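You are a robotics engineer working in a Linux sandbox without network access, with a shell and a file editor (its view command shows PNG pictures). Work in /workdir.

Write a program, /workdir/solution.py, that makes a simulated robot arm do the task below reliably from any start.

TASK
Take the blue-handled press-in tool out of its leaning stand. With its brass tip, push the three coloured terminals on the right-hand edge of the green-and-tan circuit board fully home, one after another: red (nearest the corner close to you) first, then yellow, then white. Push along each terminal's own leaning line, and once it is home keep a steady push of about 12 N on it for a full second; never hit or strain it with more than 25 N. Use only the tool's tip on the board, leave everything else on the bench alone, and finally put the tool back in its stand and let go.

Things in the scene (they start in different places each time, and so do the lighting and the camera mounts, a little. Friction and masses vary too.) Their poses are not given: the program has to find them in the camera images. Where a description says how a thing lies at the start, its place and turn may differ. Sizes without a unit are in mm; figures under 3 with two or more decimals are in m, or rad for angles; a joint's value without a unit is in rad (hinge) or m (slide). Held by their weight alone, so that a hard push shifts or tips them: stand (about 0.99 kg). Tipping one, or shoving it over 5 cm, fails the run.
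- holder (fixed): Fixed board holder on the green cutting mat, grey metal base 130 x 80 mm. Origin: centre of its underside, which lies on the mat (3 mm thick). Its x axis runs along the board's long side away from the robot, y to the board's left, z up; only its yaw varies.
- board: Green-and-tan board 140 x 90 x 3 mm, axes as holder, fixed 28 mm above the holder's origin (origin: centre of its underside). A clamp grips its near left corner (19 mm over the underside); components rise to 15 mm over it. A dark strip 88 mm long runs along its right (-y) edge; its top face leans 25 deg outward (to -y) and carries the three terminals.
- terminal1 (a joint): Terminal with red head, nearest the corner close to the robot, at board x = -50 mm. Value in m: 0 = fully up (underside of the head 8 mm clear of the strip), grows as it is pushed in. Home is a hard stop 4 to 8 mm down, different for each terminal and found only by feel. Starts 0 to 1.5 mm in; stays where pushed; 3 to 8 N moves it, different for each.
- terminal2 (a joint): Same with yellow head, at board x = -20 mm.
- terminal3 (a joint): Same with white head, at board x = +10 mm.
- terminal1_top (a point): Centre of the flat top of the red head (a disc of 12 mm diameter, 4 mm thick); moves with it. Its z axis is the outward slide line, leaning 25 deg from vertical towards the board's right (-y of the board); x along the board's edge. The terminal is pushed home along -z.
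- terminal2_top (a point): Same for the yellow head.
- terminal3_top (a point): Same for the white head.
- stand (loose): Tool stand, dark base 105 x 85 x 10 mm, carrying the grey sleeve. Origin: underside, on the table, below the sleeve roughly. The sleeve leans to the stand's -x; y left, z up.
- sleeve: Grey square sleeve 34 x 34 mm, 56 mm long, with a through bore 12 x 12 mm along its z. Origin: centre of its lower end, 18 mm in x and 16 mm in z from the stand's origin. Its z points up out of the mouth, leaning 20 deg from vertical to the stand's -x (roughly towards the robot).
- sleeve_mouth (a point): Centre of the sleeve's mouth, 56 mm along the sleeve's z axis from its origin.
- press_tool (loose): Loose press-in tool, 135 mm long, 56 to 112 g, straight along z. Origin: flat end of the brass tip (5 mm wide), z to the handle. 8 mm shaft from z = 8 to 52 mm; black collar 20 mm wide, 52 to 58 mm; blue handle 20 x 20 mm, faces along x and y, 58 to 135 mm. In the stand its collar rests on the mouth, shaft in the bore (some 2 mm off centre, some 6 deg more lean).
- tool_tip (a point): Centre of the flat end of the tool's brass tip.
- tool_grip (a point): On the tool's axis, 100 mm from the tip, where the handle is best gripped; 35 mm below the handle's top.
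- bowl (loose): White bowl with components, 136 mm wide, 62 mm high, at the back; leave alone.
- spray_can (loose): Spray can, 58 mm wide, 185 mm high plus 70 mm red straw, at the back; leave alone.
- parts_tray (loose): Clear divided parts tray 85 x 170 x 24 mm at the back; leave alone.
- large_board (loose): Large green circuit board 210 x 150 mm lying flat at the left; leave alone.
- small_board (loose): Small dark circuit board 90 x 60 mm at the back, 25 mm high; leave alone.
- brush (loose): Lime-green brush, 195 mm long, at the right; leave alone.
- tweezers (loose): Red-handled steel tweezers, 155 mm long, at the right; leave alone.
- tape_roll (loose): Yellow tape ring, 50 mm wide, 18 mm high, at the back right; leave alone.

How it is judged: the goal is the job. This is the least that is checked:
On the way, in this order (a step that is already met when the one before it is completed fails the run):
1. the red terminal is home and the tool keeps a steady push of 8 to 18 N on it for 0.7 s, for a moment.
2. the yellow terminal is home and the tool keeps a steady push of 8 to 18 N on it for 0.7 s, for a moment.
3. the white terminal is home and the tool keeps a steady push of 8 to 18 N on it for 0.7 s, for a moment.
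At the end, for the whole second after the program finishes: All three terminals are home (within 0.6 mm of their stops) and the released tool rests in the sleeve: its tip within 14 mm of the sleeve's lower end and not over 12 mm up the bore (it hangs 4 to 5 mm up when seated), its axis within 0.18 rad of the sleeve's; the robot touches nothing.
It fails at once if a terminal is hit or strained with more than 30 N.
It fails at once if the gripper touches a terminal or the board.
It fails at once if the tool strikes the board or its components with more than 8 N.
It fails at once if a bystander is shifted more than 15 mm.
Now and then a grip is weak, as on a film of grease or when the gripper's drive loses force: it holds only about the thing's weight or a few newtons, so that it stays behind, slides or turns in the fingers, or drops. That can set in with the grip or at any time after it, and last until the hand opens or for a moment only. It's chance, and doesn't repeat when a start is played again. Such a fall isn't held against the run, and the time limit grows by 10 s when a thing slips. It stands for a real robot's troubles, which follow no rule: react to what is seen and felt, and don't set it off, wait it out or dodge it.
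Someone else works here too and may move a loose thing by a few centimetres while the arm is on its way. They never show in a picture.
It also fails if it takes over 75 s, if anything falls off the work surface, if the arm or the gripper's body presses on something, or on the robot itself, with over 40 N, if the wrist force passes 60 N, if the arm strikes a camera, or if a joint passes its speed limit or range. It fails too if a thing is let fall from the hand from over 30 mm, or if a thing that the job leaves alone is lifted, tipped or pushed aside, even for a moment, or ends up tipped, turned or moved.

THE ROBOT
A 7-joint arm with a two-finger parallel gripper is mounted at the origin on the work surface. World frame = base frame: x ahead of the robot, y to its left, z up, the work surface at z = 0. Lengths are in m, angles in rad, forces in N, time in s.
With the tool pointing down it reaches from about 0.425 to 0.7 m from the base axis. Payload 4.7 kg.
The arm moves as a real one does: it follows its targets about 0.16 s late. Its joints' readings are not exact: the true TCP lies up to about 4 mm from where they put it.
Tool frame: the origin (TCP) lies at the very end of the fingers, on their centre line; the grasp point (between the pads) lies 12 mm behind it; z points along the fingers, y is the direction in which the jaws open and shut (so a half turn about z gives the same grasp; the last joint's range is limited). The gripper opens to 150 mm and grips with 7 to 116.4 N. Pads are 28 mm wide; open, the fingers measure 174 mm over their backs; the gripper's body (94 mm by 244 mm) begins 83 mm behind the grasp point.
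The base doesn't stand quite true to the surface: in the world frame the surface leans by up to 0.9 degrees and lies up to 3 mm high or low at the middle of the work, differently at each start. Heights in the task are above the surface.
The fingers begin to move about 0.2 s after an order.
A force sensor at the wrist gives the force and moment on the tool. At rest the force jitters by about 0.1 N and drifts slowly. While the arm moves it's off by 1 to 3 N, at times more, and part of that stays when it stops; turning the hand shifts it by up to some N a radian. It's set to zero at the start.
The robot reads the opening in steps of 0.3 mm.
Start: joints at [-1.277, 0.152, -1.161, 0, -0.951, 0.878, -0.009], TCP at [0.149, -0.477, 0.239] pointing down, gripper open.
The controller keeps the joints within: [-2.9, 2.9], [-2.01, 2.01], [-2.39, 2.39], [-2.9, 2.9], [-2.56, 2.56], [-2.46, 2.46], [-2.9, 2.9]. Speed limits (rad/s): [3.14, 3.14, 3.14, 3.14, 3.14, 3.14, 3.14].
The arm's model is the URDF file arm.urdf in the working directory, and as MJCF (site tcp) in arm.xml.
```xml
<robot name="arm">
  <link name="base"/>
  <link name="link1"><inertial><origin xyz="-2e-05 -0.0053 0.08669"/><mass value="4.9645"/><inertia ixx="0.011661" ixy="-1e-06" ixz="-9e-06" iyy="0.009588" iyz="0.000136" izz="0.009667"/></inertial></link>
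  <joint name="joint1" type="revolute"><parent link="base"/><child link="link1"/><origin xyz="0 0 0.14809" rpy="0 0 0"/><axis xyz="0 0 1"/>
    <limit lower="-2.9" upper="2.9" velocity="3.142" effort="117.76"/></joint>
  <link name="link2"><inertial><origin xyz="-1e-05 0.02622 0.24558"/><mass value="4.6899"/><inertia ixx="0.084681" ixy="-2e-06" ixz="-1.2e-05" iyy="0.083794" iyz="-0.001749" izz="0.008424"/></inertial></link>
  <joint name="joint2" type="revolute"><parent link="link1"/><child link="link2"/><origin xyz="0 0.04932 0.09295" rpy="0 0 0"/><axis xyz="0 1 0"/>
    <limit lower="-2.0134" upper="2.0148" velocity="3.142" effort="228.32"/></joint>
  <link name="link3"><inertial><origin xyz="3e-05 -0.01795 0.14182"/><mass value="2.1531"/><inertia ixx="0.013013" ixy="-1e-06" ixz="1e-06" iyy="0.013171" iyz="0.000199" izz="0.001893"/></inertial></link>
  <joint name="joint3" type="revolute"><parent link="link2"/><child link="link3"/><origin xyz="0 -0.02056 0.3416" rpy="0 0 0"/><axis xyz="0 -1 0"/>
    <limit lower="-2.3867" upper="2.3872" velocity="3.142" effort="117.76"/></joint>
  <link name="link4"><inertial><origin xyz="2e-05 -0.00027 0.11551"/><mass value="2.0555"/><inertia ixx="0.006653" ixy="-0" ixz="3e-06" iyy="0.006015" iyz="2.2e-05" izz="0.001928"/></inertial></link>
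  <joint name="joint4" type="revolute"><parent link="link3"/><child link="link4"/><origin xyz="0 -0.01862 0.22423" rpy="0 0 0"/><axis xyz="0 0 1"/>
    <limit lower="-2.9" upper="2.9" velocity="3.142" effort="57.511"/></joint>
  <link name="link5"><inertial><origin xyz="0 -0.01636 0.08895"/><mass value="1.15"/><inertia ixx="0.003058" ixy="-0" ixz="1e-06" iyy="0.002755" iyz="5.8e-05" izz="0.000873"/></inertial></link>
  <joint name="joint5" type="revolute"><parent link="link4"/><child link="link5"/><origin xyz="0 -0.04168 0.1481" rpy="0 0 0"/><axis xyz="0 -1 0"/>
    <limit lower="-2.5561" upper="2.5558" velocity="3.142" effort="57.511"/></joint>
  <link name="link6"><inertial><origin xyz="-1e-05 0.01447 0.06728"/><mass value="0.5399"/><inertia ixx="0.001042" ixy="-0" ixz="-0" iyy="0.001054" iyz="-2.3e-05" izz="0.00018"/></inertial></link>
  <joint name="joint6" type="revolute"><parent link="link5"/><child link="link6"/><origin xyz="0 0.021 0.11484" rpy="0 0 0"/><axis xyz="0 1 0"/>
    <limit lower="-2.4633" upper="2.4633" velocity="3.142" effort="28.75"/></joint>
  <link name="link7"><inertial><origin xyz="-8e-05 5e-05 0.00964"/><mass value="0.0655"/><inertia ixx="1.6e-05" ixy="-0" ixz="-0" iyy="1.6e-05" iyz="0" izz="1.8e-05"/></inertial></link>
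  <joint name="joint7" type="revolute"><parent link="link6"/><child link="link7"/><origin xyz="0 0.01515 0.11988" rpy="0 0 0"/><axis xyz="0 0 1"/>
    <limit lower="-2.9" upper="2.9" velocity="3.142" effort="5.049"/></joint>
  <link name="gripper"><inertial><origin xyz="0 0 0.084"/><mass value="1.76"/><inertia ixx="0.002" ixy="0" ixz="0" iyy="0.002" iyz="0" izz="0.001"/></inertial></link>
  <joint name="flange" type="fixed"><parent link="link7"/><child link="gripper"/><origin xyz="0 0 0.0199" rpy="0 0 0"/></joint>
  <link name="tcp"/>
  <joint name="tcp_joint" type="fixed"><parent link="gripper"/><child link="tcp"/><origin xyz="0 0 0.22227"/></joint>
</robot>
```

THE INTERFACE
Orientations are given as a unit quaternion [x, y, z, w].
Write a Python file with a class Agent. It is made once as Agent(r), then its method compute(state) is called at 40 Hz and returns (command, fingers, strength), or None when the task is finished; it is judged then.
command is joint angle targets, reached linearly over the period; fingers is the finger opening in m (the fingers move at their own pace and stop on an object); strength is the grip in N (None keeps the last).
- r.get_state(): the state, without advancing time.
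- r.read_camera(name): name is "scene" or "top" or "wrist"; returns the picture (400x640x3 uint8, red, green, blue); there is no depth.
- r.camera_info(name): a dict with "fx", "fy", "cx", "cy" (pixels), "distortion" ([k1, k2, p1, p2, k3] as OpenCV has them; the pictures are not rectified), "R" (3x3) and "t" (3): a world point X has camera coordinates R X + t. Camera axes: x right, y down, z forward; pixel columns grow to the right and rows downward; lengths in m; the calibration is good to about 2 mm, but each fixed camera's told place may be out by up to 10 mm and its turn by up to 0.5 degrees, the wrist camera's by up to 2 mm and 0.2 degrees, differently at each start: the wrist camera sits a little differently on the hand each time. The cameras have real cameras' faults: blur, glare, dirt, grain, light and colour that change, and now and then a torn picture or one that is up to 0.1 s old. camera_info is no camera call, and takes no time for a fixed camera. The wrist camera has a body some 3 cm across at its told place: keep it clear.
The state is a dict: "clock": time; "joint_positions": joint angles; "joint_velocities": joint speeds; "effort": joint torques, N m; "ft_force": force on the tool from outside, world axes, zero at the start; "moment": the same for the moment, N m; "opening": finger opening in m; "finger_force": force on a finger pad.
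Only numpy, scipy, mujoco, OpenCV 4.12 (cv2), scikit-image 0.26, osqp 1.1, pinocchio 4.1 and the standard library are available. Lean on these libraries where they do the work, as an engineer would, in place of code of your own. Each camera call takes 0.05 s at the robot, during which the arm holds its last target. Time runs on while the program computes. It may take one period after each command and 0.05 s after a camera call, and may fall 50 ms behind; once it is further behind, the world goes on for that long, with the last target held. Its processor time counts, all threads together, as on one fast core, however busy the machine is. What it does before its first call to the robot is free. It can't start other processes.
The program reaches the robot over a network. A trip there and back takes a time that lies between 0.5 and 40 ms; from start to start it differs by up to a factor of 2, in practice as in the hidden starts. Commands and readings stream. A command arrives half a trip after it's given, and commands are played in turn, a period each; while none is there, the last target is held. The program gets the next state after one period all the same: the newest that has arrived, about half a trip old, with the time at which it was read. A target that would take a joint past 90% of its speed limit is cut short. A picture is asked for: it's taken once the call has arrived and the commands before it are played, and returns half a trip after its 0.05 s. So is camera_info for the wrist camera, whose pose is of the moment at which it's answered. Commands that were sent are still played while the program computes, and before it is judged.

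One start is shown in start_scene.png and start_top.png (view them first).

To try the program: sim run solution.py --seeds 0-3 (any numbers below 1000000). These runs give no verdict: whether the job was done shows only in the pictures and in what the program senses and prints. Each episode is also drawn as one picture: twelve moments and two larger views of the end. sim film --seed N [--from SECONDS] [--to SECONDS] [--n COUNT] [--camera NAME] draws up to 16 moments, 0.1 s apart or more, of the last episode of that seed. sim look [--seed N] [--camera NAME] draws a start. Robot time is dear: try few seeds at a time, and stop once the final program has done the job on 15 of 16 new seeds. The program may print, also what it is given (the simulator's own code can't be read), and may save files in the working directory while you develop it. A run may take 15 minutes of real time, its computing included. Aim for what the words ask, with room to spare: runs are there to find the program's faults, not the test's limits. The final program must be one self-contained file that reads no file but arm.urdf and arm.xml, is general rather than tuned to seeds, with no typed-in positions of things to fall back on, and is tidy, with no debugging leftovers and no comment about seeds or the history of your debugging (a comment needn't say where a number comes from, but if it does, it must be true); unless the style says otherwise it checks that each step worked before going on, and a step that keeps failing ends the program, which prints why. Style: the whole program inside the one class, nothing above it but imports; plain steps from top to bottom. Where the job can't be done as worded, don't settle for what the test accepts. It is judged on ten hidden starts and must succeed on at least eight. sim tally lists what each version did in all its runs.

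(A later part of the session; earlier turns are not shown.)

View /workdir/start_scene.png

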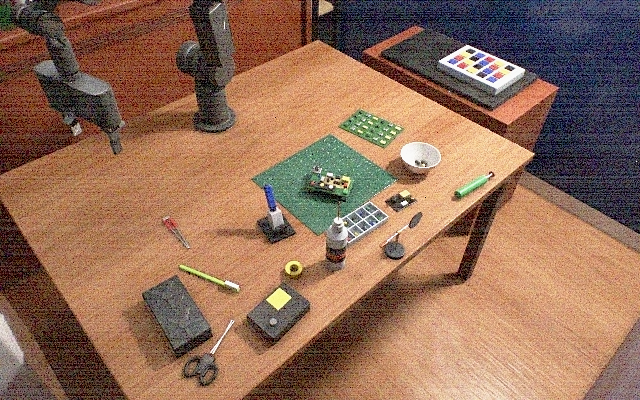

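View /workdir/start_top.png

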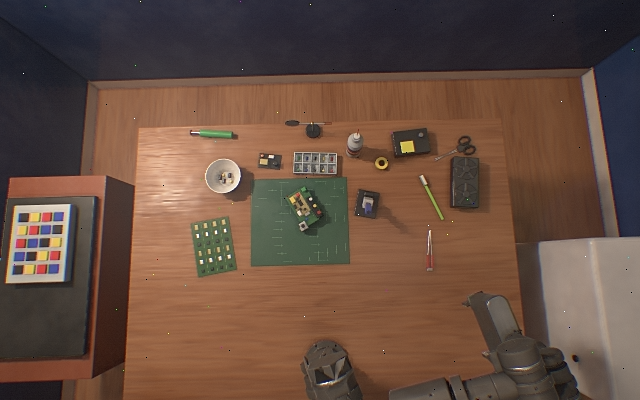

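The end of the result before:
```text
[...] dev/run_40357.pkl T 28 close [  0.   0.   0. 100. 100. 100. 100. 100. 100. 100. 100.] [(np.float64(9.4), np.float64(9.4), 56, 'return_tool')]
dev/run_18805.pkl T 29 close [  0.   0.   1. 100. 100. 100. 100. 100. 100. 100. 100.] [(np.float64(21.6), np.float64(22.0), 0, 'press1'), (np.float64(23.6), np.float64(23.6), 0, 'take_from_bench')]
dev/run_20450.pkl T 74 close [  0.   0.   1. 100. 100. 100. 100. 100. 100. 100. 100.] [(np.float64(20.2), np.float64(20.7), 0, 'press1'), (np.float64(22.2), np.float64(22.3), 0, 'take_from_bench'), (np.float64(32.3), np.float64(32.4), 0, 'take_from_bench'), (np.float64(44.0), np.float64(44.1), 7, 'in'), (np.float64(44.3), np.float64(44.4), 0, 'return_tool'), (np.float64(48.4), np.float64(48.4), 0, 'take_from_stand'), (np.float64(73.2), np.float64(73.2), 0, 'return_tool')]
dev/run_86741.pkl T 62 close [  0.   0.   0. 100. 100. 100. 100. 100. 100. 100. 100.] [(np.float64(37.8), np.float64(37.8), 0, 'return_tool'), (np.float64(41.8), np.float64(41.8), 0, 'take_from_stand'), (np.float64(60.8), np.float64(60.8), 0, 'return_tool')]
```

```bash
cd /workdir && cat > dev/e21.py <<'EOF'
from ed import *
between('''        if not self.grip_is_sound():
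            self.say("no firm grip''','''    def take_from_bench''','''        gripped = self.hand_at(self.q)
        for _ in self.carry(self.stand @ self.sleeve @ self.up(self.MOUTH + 0.06), 1.5):
            lifted = norm(self.gap(gripped, self.hand_at(self.q))[0])
            if lifted < 0.04 and not self.grip_is_sound():
                self.say("no firm grip; leaving the tool in the sleeve to take it again")
                yield from self.move(gripped, lifted / 0.025, stop_at=4)
                yield from self.let_go()
                return
            yield
        self.check_grip((yield from self.steady_look()))

''')
rep('''                self.say("the tip missed the bore")
''','''                self.say("the tip missed the bore")
                self.grip = self.FIRM
''')
rep("        self.dbg = blue.max(), rise\n","")
rep("        self.dbg = score, points\n","")
rep("        self.score = score\n","")
save()
EOF
PYTHONPATH=dev python dev/e21.py; awk 'length>120{print FILENAME":"NR": "length": "$0}' solution.py
cat > dev/f_mom.py <<'EOF'
_B=Agent
class Agent(_B):
    # reported finger force dips during the first lift; in the second grip the believed pose is put 7 mm along the camera ray
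    t0=None; done=False
    def compute(self,st):
        if self.t0 is None and self.held is not None: self.t0=st['clock']
        if self.t0 and self.t0+.5<st['clock']<self.t0+.7: st=dict(st,finger_force=10.)
        return super().compute(st)
    def return_tool(self):
        if not self.done:
            self.done=True
            P=self.PICS[-1]; eye=self.place(inv(self.hand_at(P['st']['joint_positions'])),-np.array(P['info']['R']).T@np.array(P['info']['t']))
            d=eye-self.held[:3,3]; self.held=self.trusted=self.pose(.007*d/norm(d))@self.held
        yield from super().return_tool()
EOF
cat solution.py dev/hook.py dev/f_mom.py > dev/p5.py; sim run dev/p5.py --seeds 30-31
```

```text
solution.py:262: 121:         while force[2] < (1.3 if tip[2] < 0.006 else 3) and tip[2] > -0.005 and height > -0.012 and self.grip_is_sound():
solution.py:454: 125:             self.held = moved(least_squares(lambda x: np.r_[2 * (self.tip_pixel(view, moved(x)) - pixel), x], np.zeros(4)).x)
solution.py:607: 133:             yield from self.swing(self.pose((*point[:2], 0.2), (0, 0, heading)) @ self.pose((-0.035, side, 0), (0, np.pi + 0.15, 0)))
solution.py:662: 132:             tiles = [self.match(view, slopes, self.pose(corner), [self.can_part], [], shifts).reshape(50, 25) for corner in corners]
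solution.py:663: 123:             score = score * np.maximum(cv2.dilate(np.hstack(tiles), np.ones((5, 5))), 0)    # the cameras disagree a little
solution.py:760: 124:             blobs, _ = cv2.findContours(view.clear * (b > 1.2 * np.maximum(r, g)), cv2.RETR_EXTERNAL, cv2.CHAIN_APPROX_NONE)
solution.py:793: 129:             return np.concatenate([((self.project(e.view, self.place(pose, e.outline)) - e.pixels) * e.normals).sum(1) + swell[k]
solution.py:800: 128:                      for view in views for k, outline in enumerate(self.outlines(view, pose, parts, hiders)) if len(outline[0])]
solution.py:839: 122:         offset = offsets[best] + np.clip(0.25 * (after - before) / np.maximum(2 * peak - before - after, 1e-3), -0.5, 0.5)
solution.py:877: 121:         return np.array([(diameter / 2 * np.cos(a), diameter / 2 * np.sin(a), z) for a in angles for z in (bottom, top)])
seed 30: ran (49.24 s, 2.06 s of it while the program computed)
  peaks (forces smoothed over 0.04 s; joint_speed as a share of its limit): {'wrist_N': 14.2, 'joint_speed': 0.51}
  printed:
      7.9 s  the grip has gone weak
      7.9 s  no firm grip; leaving the tool in the sleeve to take it again
     25.4 s  red terminal home after 5.0 mm, held at 12.1 N
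       press 4.3s touch -1.1 x -1.2..-0.1 y 0.0..0.6 Fmax 12.5 end [-1.2  0.  -6.1  2.2  2.  12.1]
     31.4 s  yellow terminal home after 4.6 mm, held at 12.1 N
       press 4.4s touch 0.5 x -1.4..0.1 y -0.3..0.6 Fmax 12.5 end [-1.3 -0.3 -4.1  1.3  1.7 12.4]
     37.5 s  white terminal home after 6.8 mm, held at 12.0 N
       press 4.5s touch -0.3 x -1.3..0.7 y -0.4..0.5 Fmax 12.3 end [-1.2 -0.3 -7.1  1.9  1.8 12.3]
       insert 46.4 side max 3.5 axial in top 25mm 1.0 end [2.1 0.1 9.6 0.1 0.5 4.8]
     47.4 s  done: three terminals home, tool seated in its stand
    can gap 64 mm slant 45
    saved 41175
seed 31: ran (58.95 s, 1.96 s of it while the program computed)
  peaks (forces smoothed over 0.04 s; joint_speed as a share of its limit): {'wrist_N': 14.44, 'joint_speed': 0.54}
  printed:
      8.1 s  the grip has gone weak
      8.1 s  no firm grip; leaving the tool in the sleeve to take it again
       press 2.5s touch -4.9 x -0.3..-0.3 y 1.7..1.7 Fmax 1.3 end [-0.3  1.7 -4.9  0.6  0.3  1.3]
     28.8 s  red terminal home after 5.4 mm, held at 11.5 N
       press 4.9s touch -0.2 x -1.6..0.2 y -0.6..1.7 Fmax 11.9 end [-1.6 -0.6 -5.6  2.3  1.8 11.9]
     35.5 s  yellow terminal home after 4.9 mm, held at 11.7 N
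       press 5.1s touch -0.3 x -1.2..0.4 y -1.0..1.6 Fmax 12.1 end [-1.2 -1.  -5.2  2.5  1.5 11.9]
     42.6 s  white terminal home after 7.0 mm, held at 11.7 N
       press 5.4s touch -1.2 x -1.4..0.4 y -0.7..1.6 Fmax 12.1 end [-1.3 -0.7 -8.2  2.4  2.1 11.9]
       insert -3.6 side max 0.6 axial in top 25mm 2.6 end [ 0.1 -0.9 59.6  0.3 -0.1  2.6]
     49.5 s  the tip missed the bore
       insert 51.3 side max 1.5 axial in top 25mm 0.9 end [-0.4  0.1  4.7  1.1  0.1  6.1]
     57.3 s  done: three terminals home, tool seated in its stand
    can gap 144 mm slant 45
    saved 18808
seed 30 drawn, picture: /workdir/pics/film_46_30.png
seed 31 drawn, picture: /workdir/pics/film_46_31.png
2 run
```

```bash
cd /workdir && cat dev/run_18808.txt
```

View /workdir/pics/film_46_31.png

```text
3.3 find_stand q0.85 d[ 0.6 -1.8 -5.6] at [ 467.1 -309.    -5.6]
5.1 <genexpr> q0.91 d[-0.5  0.1  0. ] at [ 466.7 -308.9   -5.6]
5.1 <genexpr> q0.91 d[-0.5  0.1  0. ] at [ 466.7 -308.9   -5.6]
6.6 <genexpr> q0.81 d[-1.2  0.1  0. ] at [ 465.6 -308.5   -5.6]
6.6 <genexpr> q0.45 d[ 2.4 -0.3 -0. ] at [ 499.4 -315.8   -5.6]
10.0 <genexpr> q0.94 d[ 1.  -0.1  0. ] at [ 466.5 -308.8   -5.6]
10.0 <genexpr> q0.94 d[ 1.  -0.1  0. ] at [ 466.5 -308.8   -5.6]
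10.6 <genexpr> q0.95 d[ 0.1 -0.   0. ] at [ 466.7 -308.8   -5.6]
10.6 <genexpr> q0.95 d[ 0.1 -0.   0. ] at [ 466.7 -308.8   -5.6]
11.9 <genexpr> q0.88 d[-1.2  0.1  0. ] at [ 465.5 -308.5   -5.6]
11.9 <genexpr> q0.88 d[-1.2  0.1  0. ] at [ 465.5 -308.5   -5.6]
14.7 tip 0.00 [317.  112.6] exp [316.5 113.9]
16.7 find_terminals q0.99 d[-0.7 -0.8 -0.4] at [488.5 113.   51.1]
18.5 tip 0.00 [317.5 112.6] exp [317.  112.7]
18.5 find_terminals q0.95 d[5.1 0.2 4. ] at [485.9 114.4  57. ]
18.5 find_terminals q0.97 d[-0.   0.  -0.3] at [470.8  88.6  55.3]
18.5 find_terminals q0.98 d[-0.   0.   0.2] at [486.  114.4  57.2]
18.5 find_terminals q0.97 d[ 0. -0.  0.] at [501.  140.3  58.4]
20.0 tip 0.00 [317.  112.6] exp [317.5 112.6]
20.0 press_terminals q0.97 d[0.7 1.1 0. ] at [469.7  87.9  55.6]
24.0 tip 0.00 [317.  112.2] exp [317.  112.6]
24.0 press_terminals q0.95 d[ 0.1 -0.  -0. ] at [471.6  87.1  49.2]
30.4 tip 0.00 [317.  112.6] exp [317.  112.2]
30.4 press_terminals q0.97 d[0.9 1.2 0. ] at [486.7 112.8  50.8]
37.2 tip 0.00 [317.  112.4] exp [317.  112.6]
37.2 press_terminals q1.00 d[1.  1.2 0. ] at [501.7 138.8  51.7]
46.9 tip 0.00 [317.  112.7] exp [317.  112.3]
46.9 <genexpr> q0.98 d[ 1.3 -0.1  0. ] at [ 466.7 -308.9   -5.6]
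46.9 <genexpr> q0.98 d[ 1.3 -0.1  0. ] at [ 466.7 -308.9   -5.6]
47.9 tip 0.00 [317.  112.6] exp [317.  112.7]
47.9 <genexpr> q0.96 d[-0.2 -0.1  0. ] at [ 466.5 -308.9   -5.6]
47.9 <genexpr> q0.96 d[-0.2 -0.1  0. ] at [ 466.5 -308.9   -5.6]
49.7 tip 0.00 [317.  113.2] exp [317.  112.6]
50.6 tip 0.00 [317.  112.7] exp [317.  113.1]
50.6 <genexpr> q0.97 d[0.  0.1 0. ] at [ 466.6 -308.9   -5.6]
50.6 <genexpr> q0.97 d[0.  0.1 0. ] at [ 466.6 -308.9   -5.6]
57.3 <genexpr> q0.94 d[0.1 0.1 0. ] at [ 466.7 -308.9   -5.6]
57.3 <genexpr> q0.94 d[0.1 0.1 0. ] at [ 466.7 -308.9   -5.6]
```

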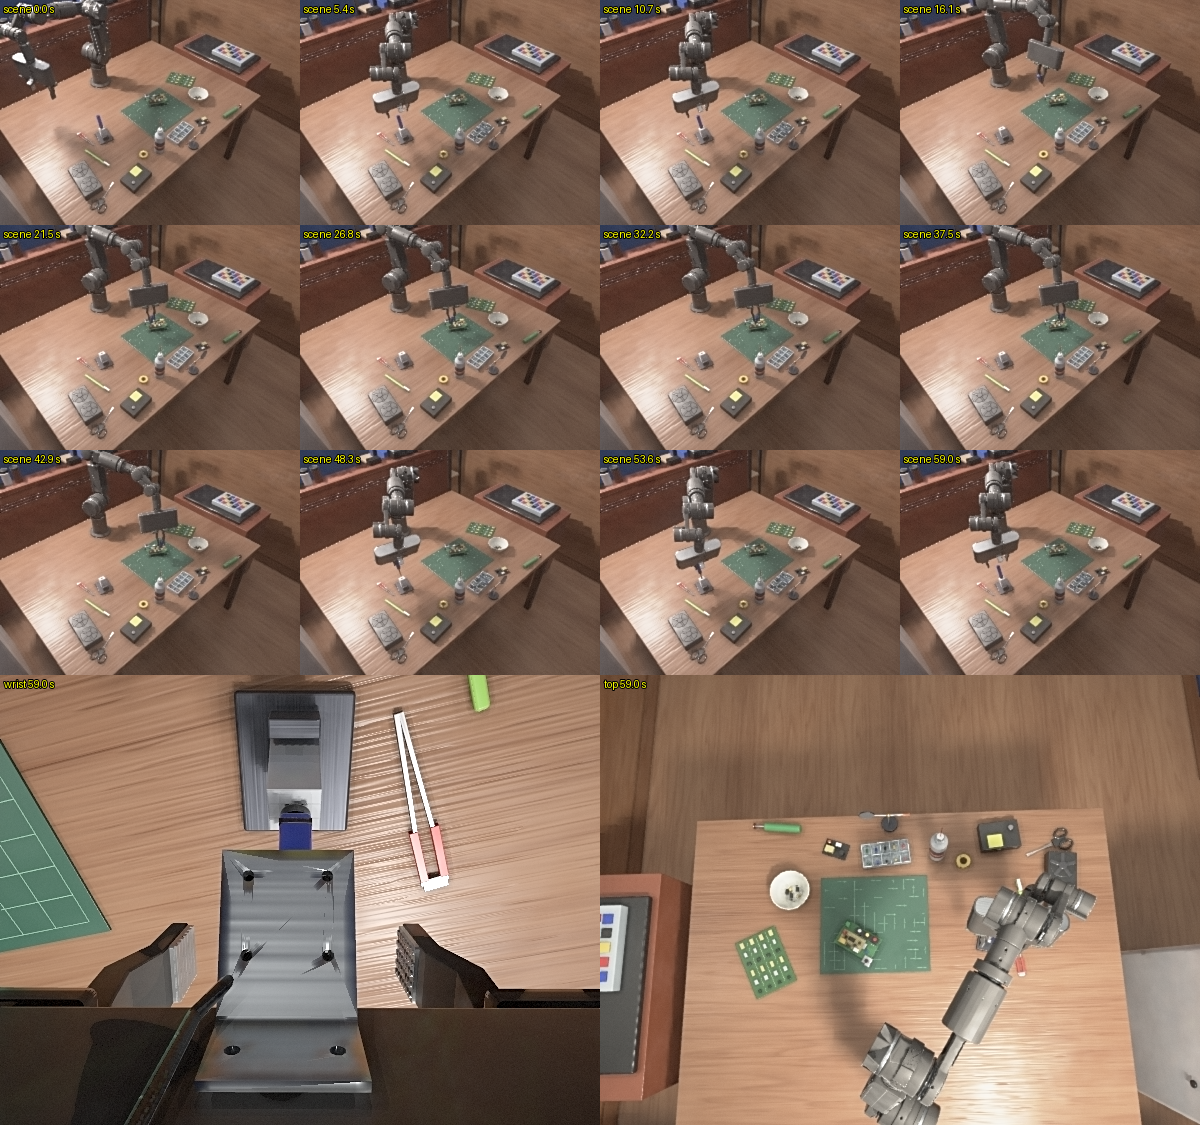

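```bash
cd /workdir && cat > dev/e22.py <<'EOF'
from ed import *
rep('''        while force[2] < (1.3 if tip[2] < 0.006 else 3) and tip[2] > -0.005 and height > -0.012 and self.grip_is_sound():
''','''        while self.grip_is_sound() and tip[2] > -0.008 and height > -0.015:
            if force[2] > (1.3 if tip[2] < 0.006 else 3):
                break
''')
rep("if abs(touch) >= 0.005:","if abs(touch) >= 0.008 or force[2] < 1.3:")
rep('''            self.held = moved(least_squares(lambda x: np.r_[2 * (self.tip_pixel(view, moved(x)) - pixel), x], np.zeros(4)).x)
''','''            best = least_squares(lambda x: np.r_[2 * (self.tip_pixel(view, moved(x)) - pixel), x], np.zeros(4))
            self.held = moved(best.x)
''')
rep('''        heading = np.arctan2(point[1], point[0]) / 2
''','''        above = self.pose((*point[:2], 0.2), (0, 0, np.arctan2(point[1], point[0]) / 2))
''')
rep("self.swing(self.pose((*point[:2], 0.2), (0, 0, heading)) @ self.pose","self.swing(above @ self.pose")
rep('''            tiles = [self.match(view, slopes, self.pose(corner), [self.can_part], [], shifts).reshape(50, 25) for corner in corners]
            score = score * np.maximum(cv2.dilate(np.hstack(tiles), np.ones((5, 5))), 0)    # the cameras disagree a little
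''','''            found = np.hstack([self.match(view, slopes, self.pose(corner), [self.can_part], [], shifts).reshape(50, 25)
                               for corner in corners])
            score = score * np.maximum(cv2.dilate(found, np.ones((5, 5))), 0)       # the cameras disagree a little
''')
rep('''            blobs, _ = cv2.findContours(view.clear * (b > 1.2 * np.maximum(r, g)), cv2.RETR_EXTERNAL, cv2.CHAIN_APPROX_NONE)
''','''            blue = view.clear * (b > 1.2 * np.maximum(r, g))
            blobs, _ = cv2.findContours(blue, cv2.RETR_EXTERNAL, cv2.CHAIN_APPROX_NONE)
''')
rep('''            return np.concatenate([((self.project(e.view, self.place(pose, e.outline)) - e.pixels) * e.normals).sum(1) + swell[k]
                                   for k, e in edges])
''','''            return np.concatenate([((self.project(e.view, self.place(pose, e.outline)) - e.pixels) * e.normals).sum(1)
                                   + swell[k] for k, e in edges])
''')
rep('''            edges = [(k, self.edges(view, pose, *outline, parts[k][1], search))
                     for view in views for k, outline''','''            edges = [(k, self.edges(view, pose, *outline, parts[k][1], search)) for view in views
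                     for k, outline''')
rep('''        offset = offsets[best] + np.clip(0.25 * (after - before) / np.maximum(2 * peak - before - after, 1e-3), -0.5, 0.5)
''','''        sharpness = np.maximum(2 * peak - before - after, 1e-3)
        offset = offsets[best] + np.clip(0.25 * (after - before) / sharpness, -0.5, 0.5)
''')
rep('''        angles = np.linspace(0, 2 * np.pi, 24, endpoint=False)
        return np.array([(diameter / 2 * np.cos(a), diameter / 2 * np.sin(a), z) for a in angles for z in (bottom, top)])''','''        radius, angles = diameter / 2, np.linspace(0, 2 * np.pi, 24, endpoint=False)
        return np.array([(radius * np.cos(a), radius * np.sin(a), z) for a in angles for z in (bottom, top)])''')
save()
EOF
PYTHONPATH=dev python dev/e22.py; awk 'length>120{print FILENAME":"NR": "length": "$0}' solution.py; python -m pyflakes solution.py 2>&1 | head; sed -n 74,175p solution.py; sim run solution.py --seeds 100-103
```

```text

    def compute(self, state):
        self.sense(state)
        try:
            next(self.steps)
        except StopIteration:
            return None
        except RuntimeError as reason:
            self.say(f"giving up: {reason}")
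            return None
        return self.q.copy(), self.opening, self.grip

    def sense(self, state):
        self.state = state
        if self.holding() and state["finger_force"] < 0.6 * self.grip:
            self.distrust_grip("the grip has gone weak")

    def say(self, text):
        print(f"{self.state['clock']:5.1f} s  {text}")

    # ------------------------------------------------------------------ the job

    def job(self):
        """One round does the job. After a slip or a drop the next round takes a new grip."""
        overview = self.look("top")
        self.board = self.spot_board(overview)
        self.board_block = (self.pose(self.board), (0.085, 0.075, 0.02))
        self.can = self.spot_can([overview, self.look("scene")])
        yield from self.find_stand(self.spot_handle(overview, 0.11))
        in_stand = True
        for _ in range(self.TRIES):
            yield from self.take_from_stand() if in_stand else self.take_from_bench()
            if self.grip_is_sound() and self.pressed < 3:
                yield from self.press_terminals()
            if self.holding():
                yield from self.return_tool()
            in_stand, seated = yield from self.inspect_stand()
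            if seated and self.pressed == 3:
                self.say("done: three terminals home, tool seated in its stand")
                return
        raise RuntimeError("the tool keeps slipping or will not seat")

    def find_stand(self, handle):
        """Measures the stand, with the tool in it, from two sides of where the handle is thought to be."""
        for _ in range(self.TRIES):
            views = yield from self.look_from_both_sides(handle)
            guess = self.spot_stand(views[1], self.pose((handle[0] + 0.025, handle[1], 0)), 0.9)
            self.stand, quality = self.fit_stand(views, guess, (0.01, 0.01, 0.01, 0.003, 0.003, 0.1))
            if quality > 0.7 and abs(self.stand[2, 3]) < 0.015:
                return
            handle = self.place(guess @ self.seated, (0, 0, 0.1))
        raise RuntimeError("cannot find the stand")

    def track_stand(self, view):
        """Finds the stand anew, as it may have been moved. Returns how far, or infinity if it is not made out."""
        before = self.stand
        stayed, moved = (self.fit_stand([view], guess, (0.01, 0.01, 0, 0, 0, 0.1))
                         for guess in (before, self.spot_stand(view, before, 0.45)))
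        found, quality = moved if moved[1] > stayed[1] + 0.05 else stayed
        if quality < 0.62:
            return np.inf
        self.stand = found
        return norm(found[:3, 3] - before[:3, 3])

    def take_from_stand(self):
        for _ in range(self.TRIES + 2):
            self.slant = max(np.radians((45, 40, 35, 30)), key=lambda slant: self.room_at_sleeve(self.grasp(slant)))
            grasp = self.grasp(self.slant)
            yield from self.move(self.above_handle())
            shift = self.track_stand((yield from self.steady_look()))
            if np.isinf(shift):
                yield from self.move(self.up(0.04) @ self.hand())
                yield from self.find_stand(self.place(self.stand @ self.seated, (0, 0, 0.1)))
            if shift > 0.005:
                continue
            arrived = yield from self.move(self.stand @ self.seated @ inv(grasp), 0.8, stop_at=7)
            if arrived and self.track_stand((yield from self.steady_look())) < 0.004:
                break
        else:
            raise RuntimeError("cannot line the fingers up with the handle")
        yield from self.close_on(self.stand @ self.seated, grasp)
        gripped = self.hand_at(self.q)
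        for _ in self.carry(self.stand @ self.sleeve @ self.up(self.MOUTH + 0.06), 1.5):
            lifted = norm(self.gap(gripped, self.hand_at(self.q))[0])
            if lifted < 0.04 and not self.grip_is_sound():
                self.say("no firm grip; leaving the tool in the sleeve to take it again")
                yield from self.move(gripped, lifted / 0.025, stop_at=4)
                yield from self.let_go()
                return
            yield
        self.check_grip((yield from self.steady_look()))

    def take_from_bench(self):
        """Picks up a tool that has fallen."""
        self.say("the tool has fallen")
        yield from self.move(self.up(max(0, 0.24 - self.hand()[2, 3])) @ self.hand())
        yield from self.swing(self.parked)
        views = yield from self.look_from_both_sides(self.spot_handle(self.look("top"), 0.02))
        tool = self.fit_fallen_tool(views)
        tool, grasp = self.plan_pick(tool)
        hand = tool @ inv(grasp)
        self.opening = 0.04
seed 100: ran (64.38 s, 2.33 s of it while the program computed)
  peaks (forces smoothed over 0.04 s; joint_speed as a share of its limit): {'wrist_N': 14.8, 'joint_speed': 0.4}
  printed:
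      7.8 s  the grip has gone weak
      7.8 s  no firm grip; leaving the tool in the sleeve to take it again
     14.4 s  the grip has gone weak
     41.7 s  red terminal home after 5.4 mm, held at 11.9 N
     47.2 s  yellow terminal home after 4.3 mm, held at 11.7 N
     53.1 s  white terminal home after 6.6 mm, held at 11.7 N
     62.9 s  done: three terminals home, tool seated in its stand
seed 101: ran (71.81 s, 3.12 s of it while the program computed)
  peaks (forces smoothed over 0.04 s; joint_speed as a share of its limit): {'wrist_N': 14.54, 'joint_speed': 0.57}
  printed:
      7.7 s  the grip has gone weak
      7.7 s  no firm grip; leaving the tool in the sleeve to take it again
     14.2 s  the grip has gone weak
     28.2 s  the grip has gone weak
     28.2 s  no firm grip; leaving the tool in the sleeve to take it again
     45.8 s  red terminal home after 5.6 mm, held at 11.2 N
     52.5 s  yellow terminal home after 5.1 mm, held at 11.3 N
     59.5 s  white terminal home after 6.2 mm, held at 11.5 N
     70.3 s  done: three terminals home, tool seated in its stand
seed 102: ran (44.04 s, 1.42 s of it while the program computed)
  peaks (forces smoothed over 0.04 s; joint_speed as a share of its limit): {'wrist_N': 14.72, 'joint_speed': 0.43}
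  printed:
     19.1 s  red terminal home after 5.2 mm, held at 12.1 N
     25.4 s  yellow terminal home after 4.3 mm, held at 11.8 N
     31.8 s  white terminal home after 6.1 mm, held at 11.8 N
     42.5 s  done: three terminals home, tool seated in its stand
seed 103: ran (43.88 s, 1.17 s of it while the program computed)
  peaks (forces smoothed over 0.04 s; joint_speed as a share of its limit): {'wrist_N': 11.75, 'joint_speed': 0.49}
  printed:
     19.3 s  red terminal home after 5.7 mm, held at 11.8 N
     25.2 s  yellow terminal home after 3.7 mm, held at 11.8 N
     31.3 s  white terminal home after 7.1 mm, held at 11.9 N
     42.3 s  done: three terminals home, tool seated in its stand
seed 100 drawn, picture: /workdir/pics/film_50_100.png
seed 101 drawn, picture: /workdir/pics/film_50_101.png
seed 102 drawn, picture: /workdir/pics/film_50_102.png
seed 103 drawn, picture: /workdir/pics/film_50_103.png
4 run
```

```bash
cd /workdir && cat > dev/e23.py <<'EOF'
from ed import *
between("    def sense(self","    def say(self","")
rep("self.sense(state)","self.state = state")
rep("self.sense(self.r.get_state())","self.state = self.r.get_state()")
rep('''        return self.holding() and not self.slipped
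''','''        return self.holding() and not self.slipped and self.state["finger_force"] > 0.5 * self.FIRM
''')
between("    def distrust_grip","    def tip_pixel","")
rep('''            self.distrust_grip("the tool has slipped in the fingers")
''','''            self.slipped = True
            self.say("the tool has slipped in the fingers")
''')
between("        if abs(touch) >= 0.008 or","\n        # The camera is least sure",'''        if not self.grip_is_sound():
            return False
        if abs(touch) >= 0.008 or force[2] < 1.3:
            self.slipped = True
            self.say("the tip did not meet the head where it was seen")
            return False
''')
rep('''        yield from self.move(self.up(0.06) @ self.hand_at(self.q))
''','''        if self.pressed < 3:
            self.say("the grip is not sound enough to push with")
        yield from self.move(self.up(0.06) @ self.hand_at(self.q))
''')
save()
EOF
PYTHONPATH=dev python dev/e23.py; sed -n 222,335p solution.py; sim run solution.py --seeds 104-107
```

```text
        raise RuntimeError("cannot find the terminals")

    def press_terminals(self):
        """Presses the terminals that are left, until all are home or the grip fails."""
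        if any(terminal.travel for terminal in self.terminals):
            yield from self.swing(self.up(0.07) @ self.terminals[0].top @ self.up(0.02) @ inv(self.held))
        else:
            yield from self.find_terminals()
        pushed = False
        while self.pressed < 3 and self.grip_is_sound():
            terminal = self.terminals[self.pressed]
            terminal.tries += 1
            if terminal.tries > self.TRIES + 1:
                raise RuntimeError(f"cannot push the {self.NAMES[self.pressed]} terminal home")
            yield from self.carry(terminal.top @ self.up(0.02))
            view = yield from self.steady_look()
            self.check_grip(view, pushed=pushed)
            spread = (0.0002, 0.002, 0.005, 0, 0, 0) if terminal.travel else (0.002, 0.002, 0, 0, 0, 0)
            top, quality = self.fit([view], [self.head_part], terminal.top, spread)
            pushed = quality > 0.6 and self.grip_is_sound()
            if pushed:
                terminal.top = top
                self.pressed += yield from self.press(terminal, view.eye)
                yield from self.carry(self.hand_at(self.q) @ self.held @ self.up(0.03))
        if self.pressed < 3:
            self.say("the grip is not sound enough to push with")
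        yield from self.move(self.up(0.06) @ self.hand_at(self.q))

    def press(self, terminal, eye):
        """Pushes one terminal along its line. Returns whether it was held at home."""
        line = terminal.top
        zero = yield from self.rest_force()

        # Come down to a light touch, a little aside, as the base joint will drag the tip the other way.
        drag = np.cross((0, 0, 1), line[:3, 3]) @ line[:3, 1] / norm(line[:2, 3])
        aside, height = -0.0025 * drag, 0.02
        tip, force = self.feel(line, zero)
        while self.grip_is_sound() and tip[2] > -0.008 and height > -0.015:
            if force[2] > (1.3 if tip[2] < 0.006 else 3):
                break
            height -= self.PERIOD * np.clip(4 * (height - 0.001), 0.006, 0.03)
            yield from self.aim(line, (0, aside, height))
            tip, force = self.feel(line, zero)
        touch = tip[2]
        if not self.grip_is_sound():
            return False
        if abs(touch) >= 0.008 or force[2] < 1.3:
            self.slipped = True
            self.say("the tip did not meet the head where it was seen")
            return False

        # The camera is least sure of distance, so an early or late touch shifts the heads along its line of sight.
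        sight = self.place(inv(line), eye)
        for other in self.terminals:
            other.top = other.top @ self.pose(sight * touch / sight[2])
        if abs(touch) > 0.0027:
            return False

        # Take up the play in the base joint, or the push would skid the tip off the sloping head.
        height, play, start = touch - 0.0007, 0.0, self.state["joint_positions"][0]
        while play < 0.022 and self.state["joint_positions"][0] < start + 0.0007:
            play += 0.02 * self.PERIOD
            yield from self.aim(line, (0, aside, height), play)
        play -= 0.004

        # Push until the force is steady and the head has stopped.
        steady = []
        for _ in range(round(8 / self.PERIOD)):
            height -= self.PERIOD * np.clip(0.001 * (self.PUSH - force[2]), -0.008, 0.008)
            play += self.PERIOD * 5 * max(0, -tip[0] - 0.001)
            yield from self.aim(line, (0, aside, height), play)
            tip, force = self.feel(line, zero)
            steady = steady + [(tip[2], force[2])] if abs(force[2] - self.PUSH) < 1.5 else []
            held = np.array(steady[-round(self.HOLD / self.PERIOD):])
            home = len(steady) * self.PERIOD >= self.HOLD and np.ptp(held[:, 0]) < 0.0005
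            if home or touch - tip[2] > 0.0105 or norm(tip[:2]) > 0.005 or force[2] > 20 or not self.holding():
                break
        terminal.travel += touch - tip[2]
        if not home or terminal.travel < 0.0015:
            self.say(f"the push on the {self.NAMES[self.pressed]} terminal did not end at a stop")
            return False
        self.say(f"{self.NAMES[self.pressed]} terminal home after {1000 * (touch - tip[2]):.1f} mm, "
                 f"held at {held[:, 1].mean():.1f} N")
        return True

    def return_tool(self):
        yield from self.swing(self.above_sleeve())
        probes = iter((0.005, -0.01, 0.015, -0.02, 0.025, -0.03))
        spin = None
        for _ in range(2 * self.TRIES):
            view = yield from self.steady_look()
            shift = self.check_grip(view) + self.track_stand(view)
            if np.isinf(shift):
                yield from self.move(self.pose((0.01, 0, 0.02)) @ self.above_sleeve())
                spin = None
                continue
            gap = 0.03 if self.slipped else 0.016
            if self.holding() and spin is not None and shift < 0.004:
                bore = self.stand @ self.sleeve @ spin
                depth = yield from self.insert(bore)
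                if not self.holding() or 0.02 < depth < np.inf:
                    yield from self.let_go()
                    return
                self.say("the tip missed the bore")
                self.grip = self.FIRM
                if depth < np.inf:
                    self.slipped = True
                    self.measure_on_rim((yield from self.steady_look()), bore, next(probes, 0))
                    gap = 0.016
                yield from self.carry(self.hand() @ self.held @ self.up(0.012 if depth < np.inf else 0.08))
            if not self.holding():
                return
            spin = max(self.spins(), key=lambda spin: self.room_at_sleeve(self.held @ inv(spin), 0.015))
            yield from self.carry(self.stand @ self.sleeve @ spin @ self.up(self.MOUTH + gap))
seed 104: ran (48.98 s, 1.0 s of it while the program computed)
  peaks (forces smoothed over 0.04 s; joint_speed as a share of its limit): {'wrist_N': 16.79, 'joint_speed': 0.5}
  printed:
     19.9 s  red terminal home after 5.3 mm, held at 11.8 N
     30.4 s  yellow terminal home after 4.0 mm, held at 12.0 N
     37.0 s  white terminal home after 7.2 mm, held at 11.7 N
     47.5 s  done: three terminals home, tool seated in its stand
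seed 105: ran (43.48 s, 1.22 s of it while the program computed)
  peaks (forces smoothed over 0.04 s; joint_speed as a share of its limit): {'wrist_N': 14.44, 'joint_speed': 0.47}
  printed:
     18.8 s  red terminal home after 6.1 mm, held at 11.7 N
     24.7 s  yellow terminal home after 4.8 mm, held at 11.7 N
     31.0 s  white terminal home after 7.1 mm, held at 11.8 N
     41.8 s  done: three terminals home, tool seated in its stand
seed 106: ran (48.05 s, 1.19 s of it while the program computed)
  peaks (forces smoothed over 0.04 s; joint_speed as a share of its limit): {'wrist_N': 14.88, 'joint_speed': 0.52}
  printed:
     19.7 s  red terminal home after 4.9 mm, held at 11.8 N
     23.5 s  the push on the yellow terminal did not end at a stop
     29.1 s  yellow terminal home after 5.0 mm, held at 11.3 N
     35.8 s  white terminal home after 7.1 mm, held at 11.7 N
     46.5 s  done: three terminals home, tool seated in its stand
seed 107: ran (43.11 s, 1.18 s of it while the program computed)
  peaks (forces smoothed over 0.04 s; joint_speed as a share of its limit): {'wrist_N': 12.0, 'joint_speed': 0.45}
  printed:
     18.8 s  red terminal home after 6.3 mm, held at 11.9 N
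     24.8 s  yellow terminal home after 5.0 mm, held at 11.8 N
     30.6 s  white terminal home after 6.5 mm, held at 11.8 N
     41.5 s  done: three terminals home, tool seated in its stand
seed 104 drawn, picture: /workdir/pics/film_54_104.png
seed 105 drawn, picture: /workdir/pics/film_54_105.png
seed 106 drawn, picture: /workdir/pics/film_54_106.png
seed 107 drawn, picture: /workdir/pics/film_54_107.png
4 run
```

```bash
cd /workdir && sim film --seed 104 --from 20.5 --to 28 --n 16 --camera wrist; sim film --seed 106 --from 21 --to 25 --n 16 --camera wrist; cat solution.py dev/hook.py > dev/p4.py; echo SNAP=False >> dev/p4.py; ls -t pics | head -3
```

```text
picture: /workdir/pics/part_2_104.png
picture: /workdir/pics/part_3_106.png
part_3_106.png
part_2_104.png
film_54_107.png
```

View /workdir/pics/part_2_104.png

View /workdir/pics/part_3_106.png

```bash
cd /workdir && cat >> dev/p4.py <<'EOF'
_B=Agent
class Agent(_B):
    def press(self,*a):
        ok=yield from super().press(*a)
        if not ok: print(np.array(self.TR)[-70::2])
        return ok
EOF
sim run dev/p4.py --seeds 104; sim run dev/p4.py --seeds 106
```

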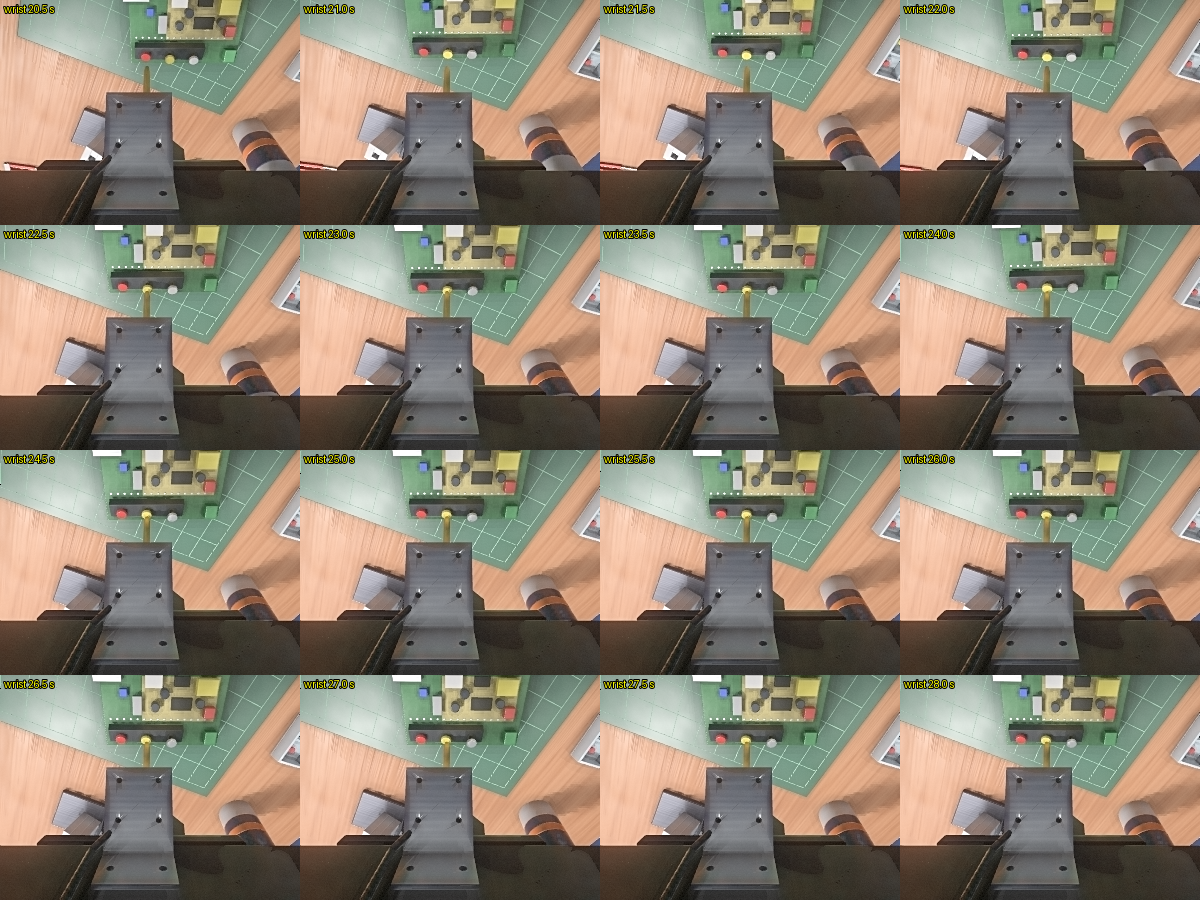

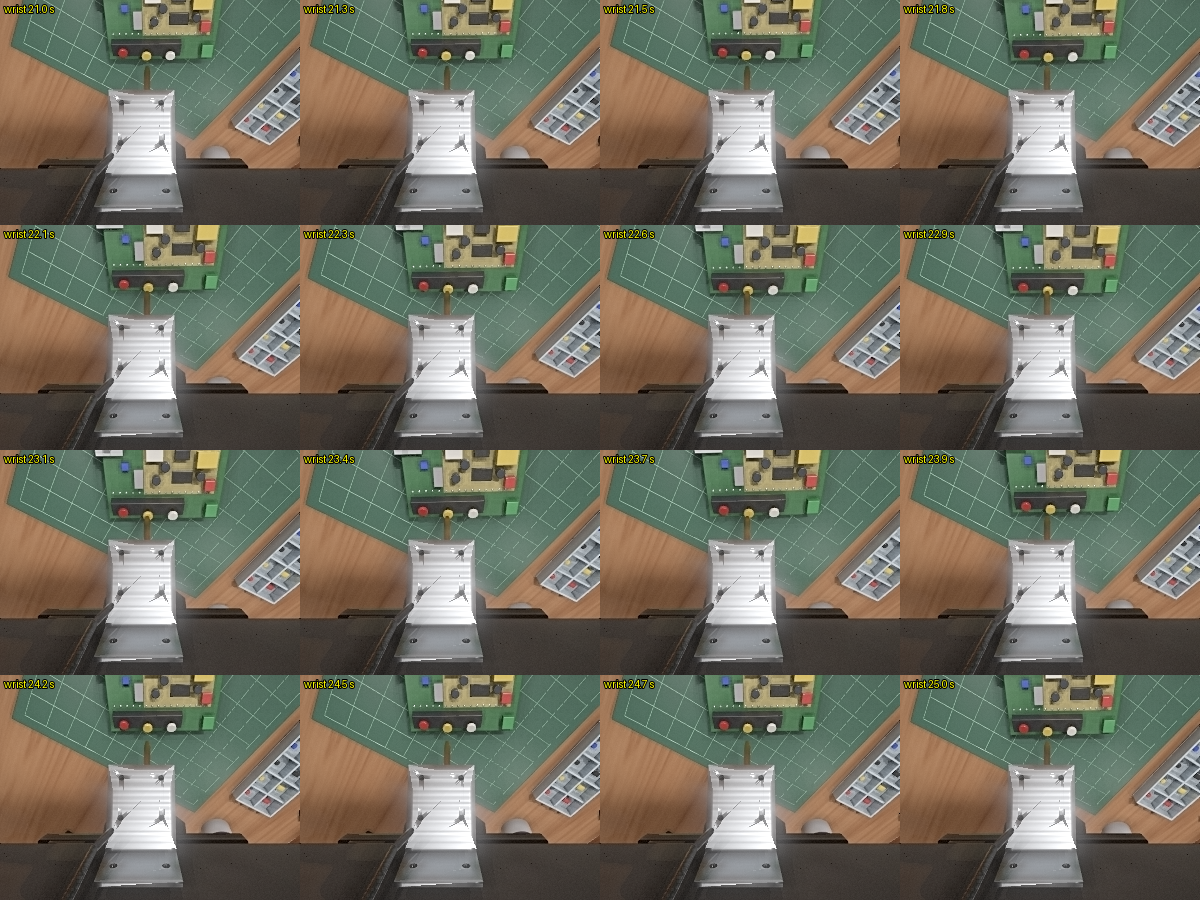

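```text
seed 104: ran (48.83 s, 1.13 s of it while the program computed)
  peaks (forces smoothed over 0.04 s; joint_speed as a share of its limit): {'wrist_N': 17.24, 'joint_speed': 0.5}
  printed:
     19.9 s  red terminal home after 5.2 mm, held at 11.9 N
       press 5.4s touch -1.6 x -1.2..0.4 y -0.5..0.8 Fmax 12.2 end [-1.1 -0.5 -6.8  2.5  2.1 12.1]
     29.9 s  yellow terminal home after 4.0 mm, held at 11.7 N
       press 8.7s touch 0.2 x -4.7..-0.0 y -1.0..0.9 Fmax 14.8 end [-1.  -1.  -3.8 -2.8  1.1 11.6]
     36.4 s  white terminal home after 7.2 mm, held at 11.7 N
       press 5.2s touch -0.3 x -0.1..1.5 y -0.9..0.9 Fmax 12.2 end [ 0.8 -0.9 -7.6  2.6  1.8 11.9]
       insert 52.0 side max 1.0 axial in top 25mm 0.6 end [-0.7  0.2  4.   1.   0.2  5.6]
     47.2 s  done: three terminals home, tool seated in its stand
    can gap 84 mm slant 45
    saved 78230
seed 104 drawn, picture: /workdir/pics/film_55_104.png
1 run
seed 106: ran (45.58 s, 1.5 s of it while the program computed)
  peaks (forces smoothed over 0.04 s; joint_speed as a share of its limit): {'wrist_N': 14.77, 'joint_speed': 0.52}
  printed:
     19.8 s  red terminal home after 5.0 mm, held at 11.6 N
       press 5.1s touch -1.2 x -0.2..1.3 y -1.8..1.0 Fmax 12.0 end [-0.2 -1.8 -6.2  2.1  1.4 12. ]
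     26.4 s  yellow terminal home after 4.9 mm, held at 11.8 N
       press 5.2s touch 0.1 x -0.1..1.3 y -1.1..1.1 Fmax 12.2 end [ 0.3 -1.1 -4.9  1.9  1.4 11.9]
     33.1 s  white terminal home after 7.1 mm, held at 11.7 N
       press 5.4s touch -0.2 x -0.1..1.4 y -1.3..1.0 Fmax 12.1 end [ 0.2 -1.3 -7.3  1.8  1.5 12. ]
       insert 52.0 side max 0.7 axial in top 25mm 0.4 end [-0.3  0.1  4.  -0.1 -0.4  4.8]
     43.9 s  done: three terminals home, tool seated in its stand
    can gap 88 mm slant 45
    saved 37589
seed 106 drawn, picture: /workdir/pics/film_56_106.png
1 run
```

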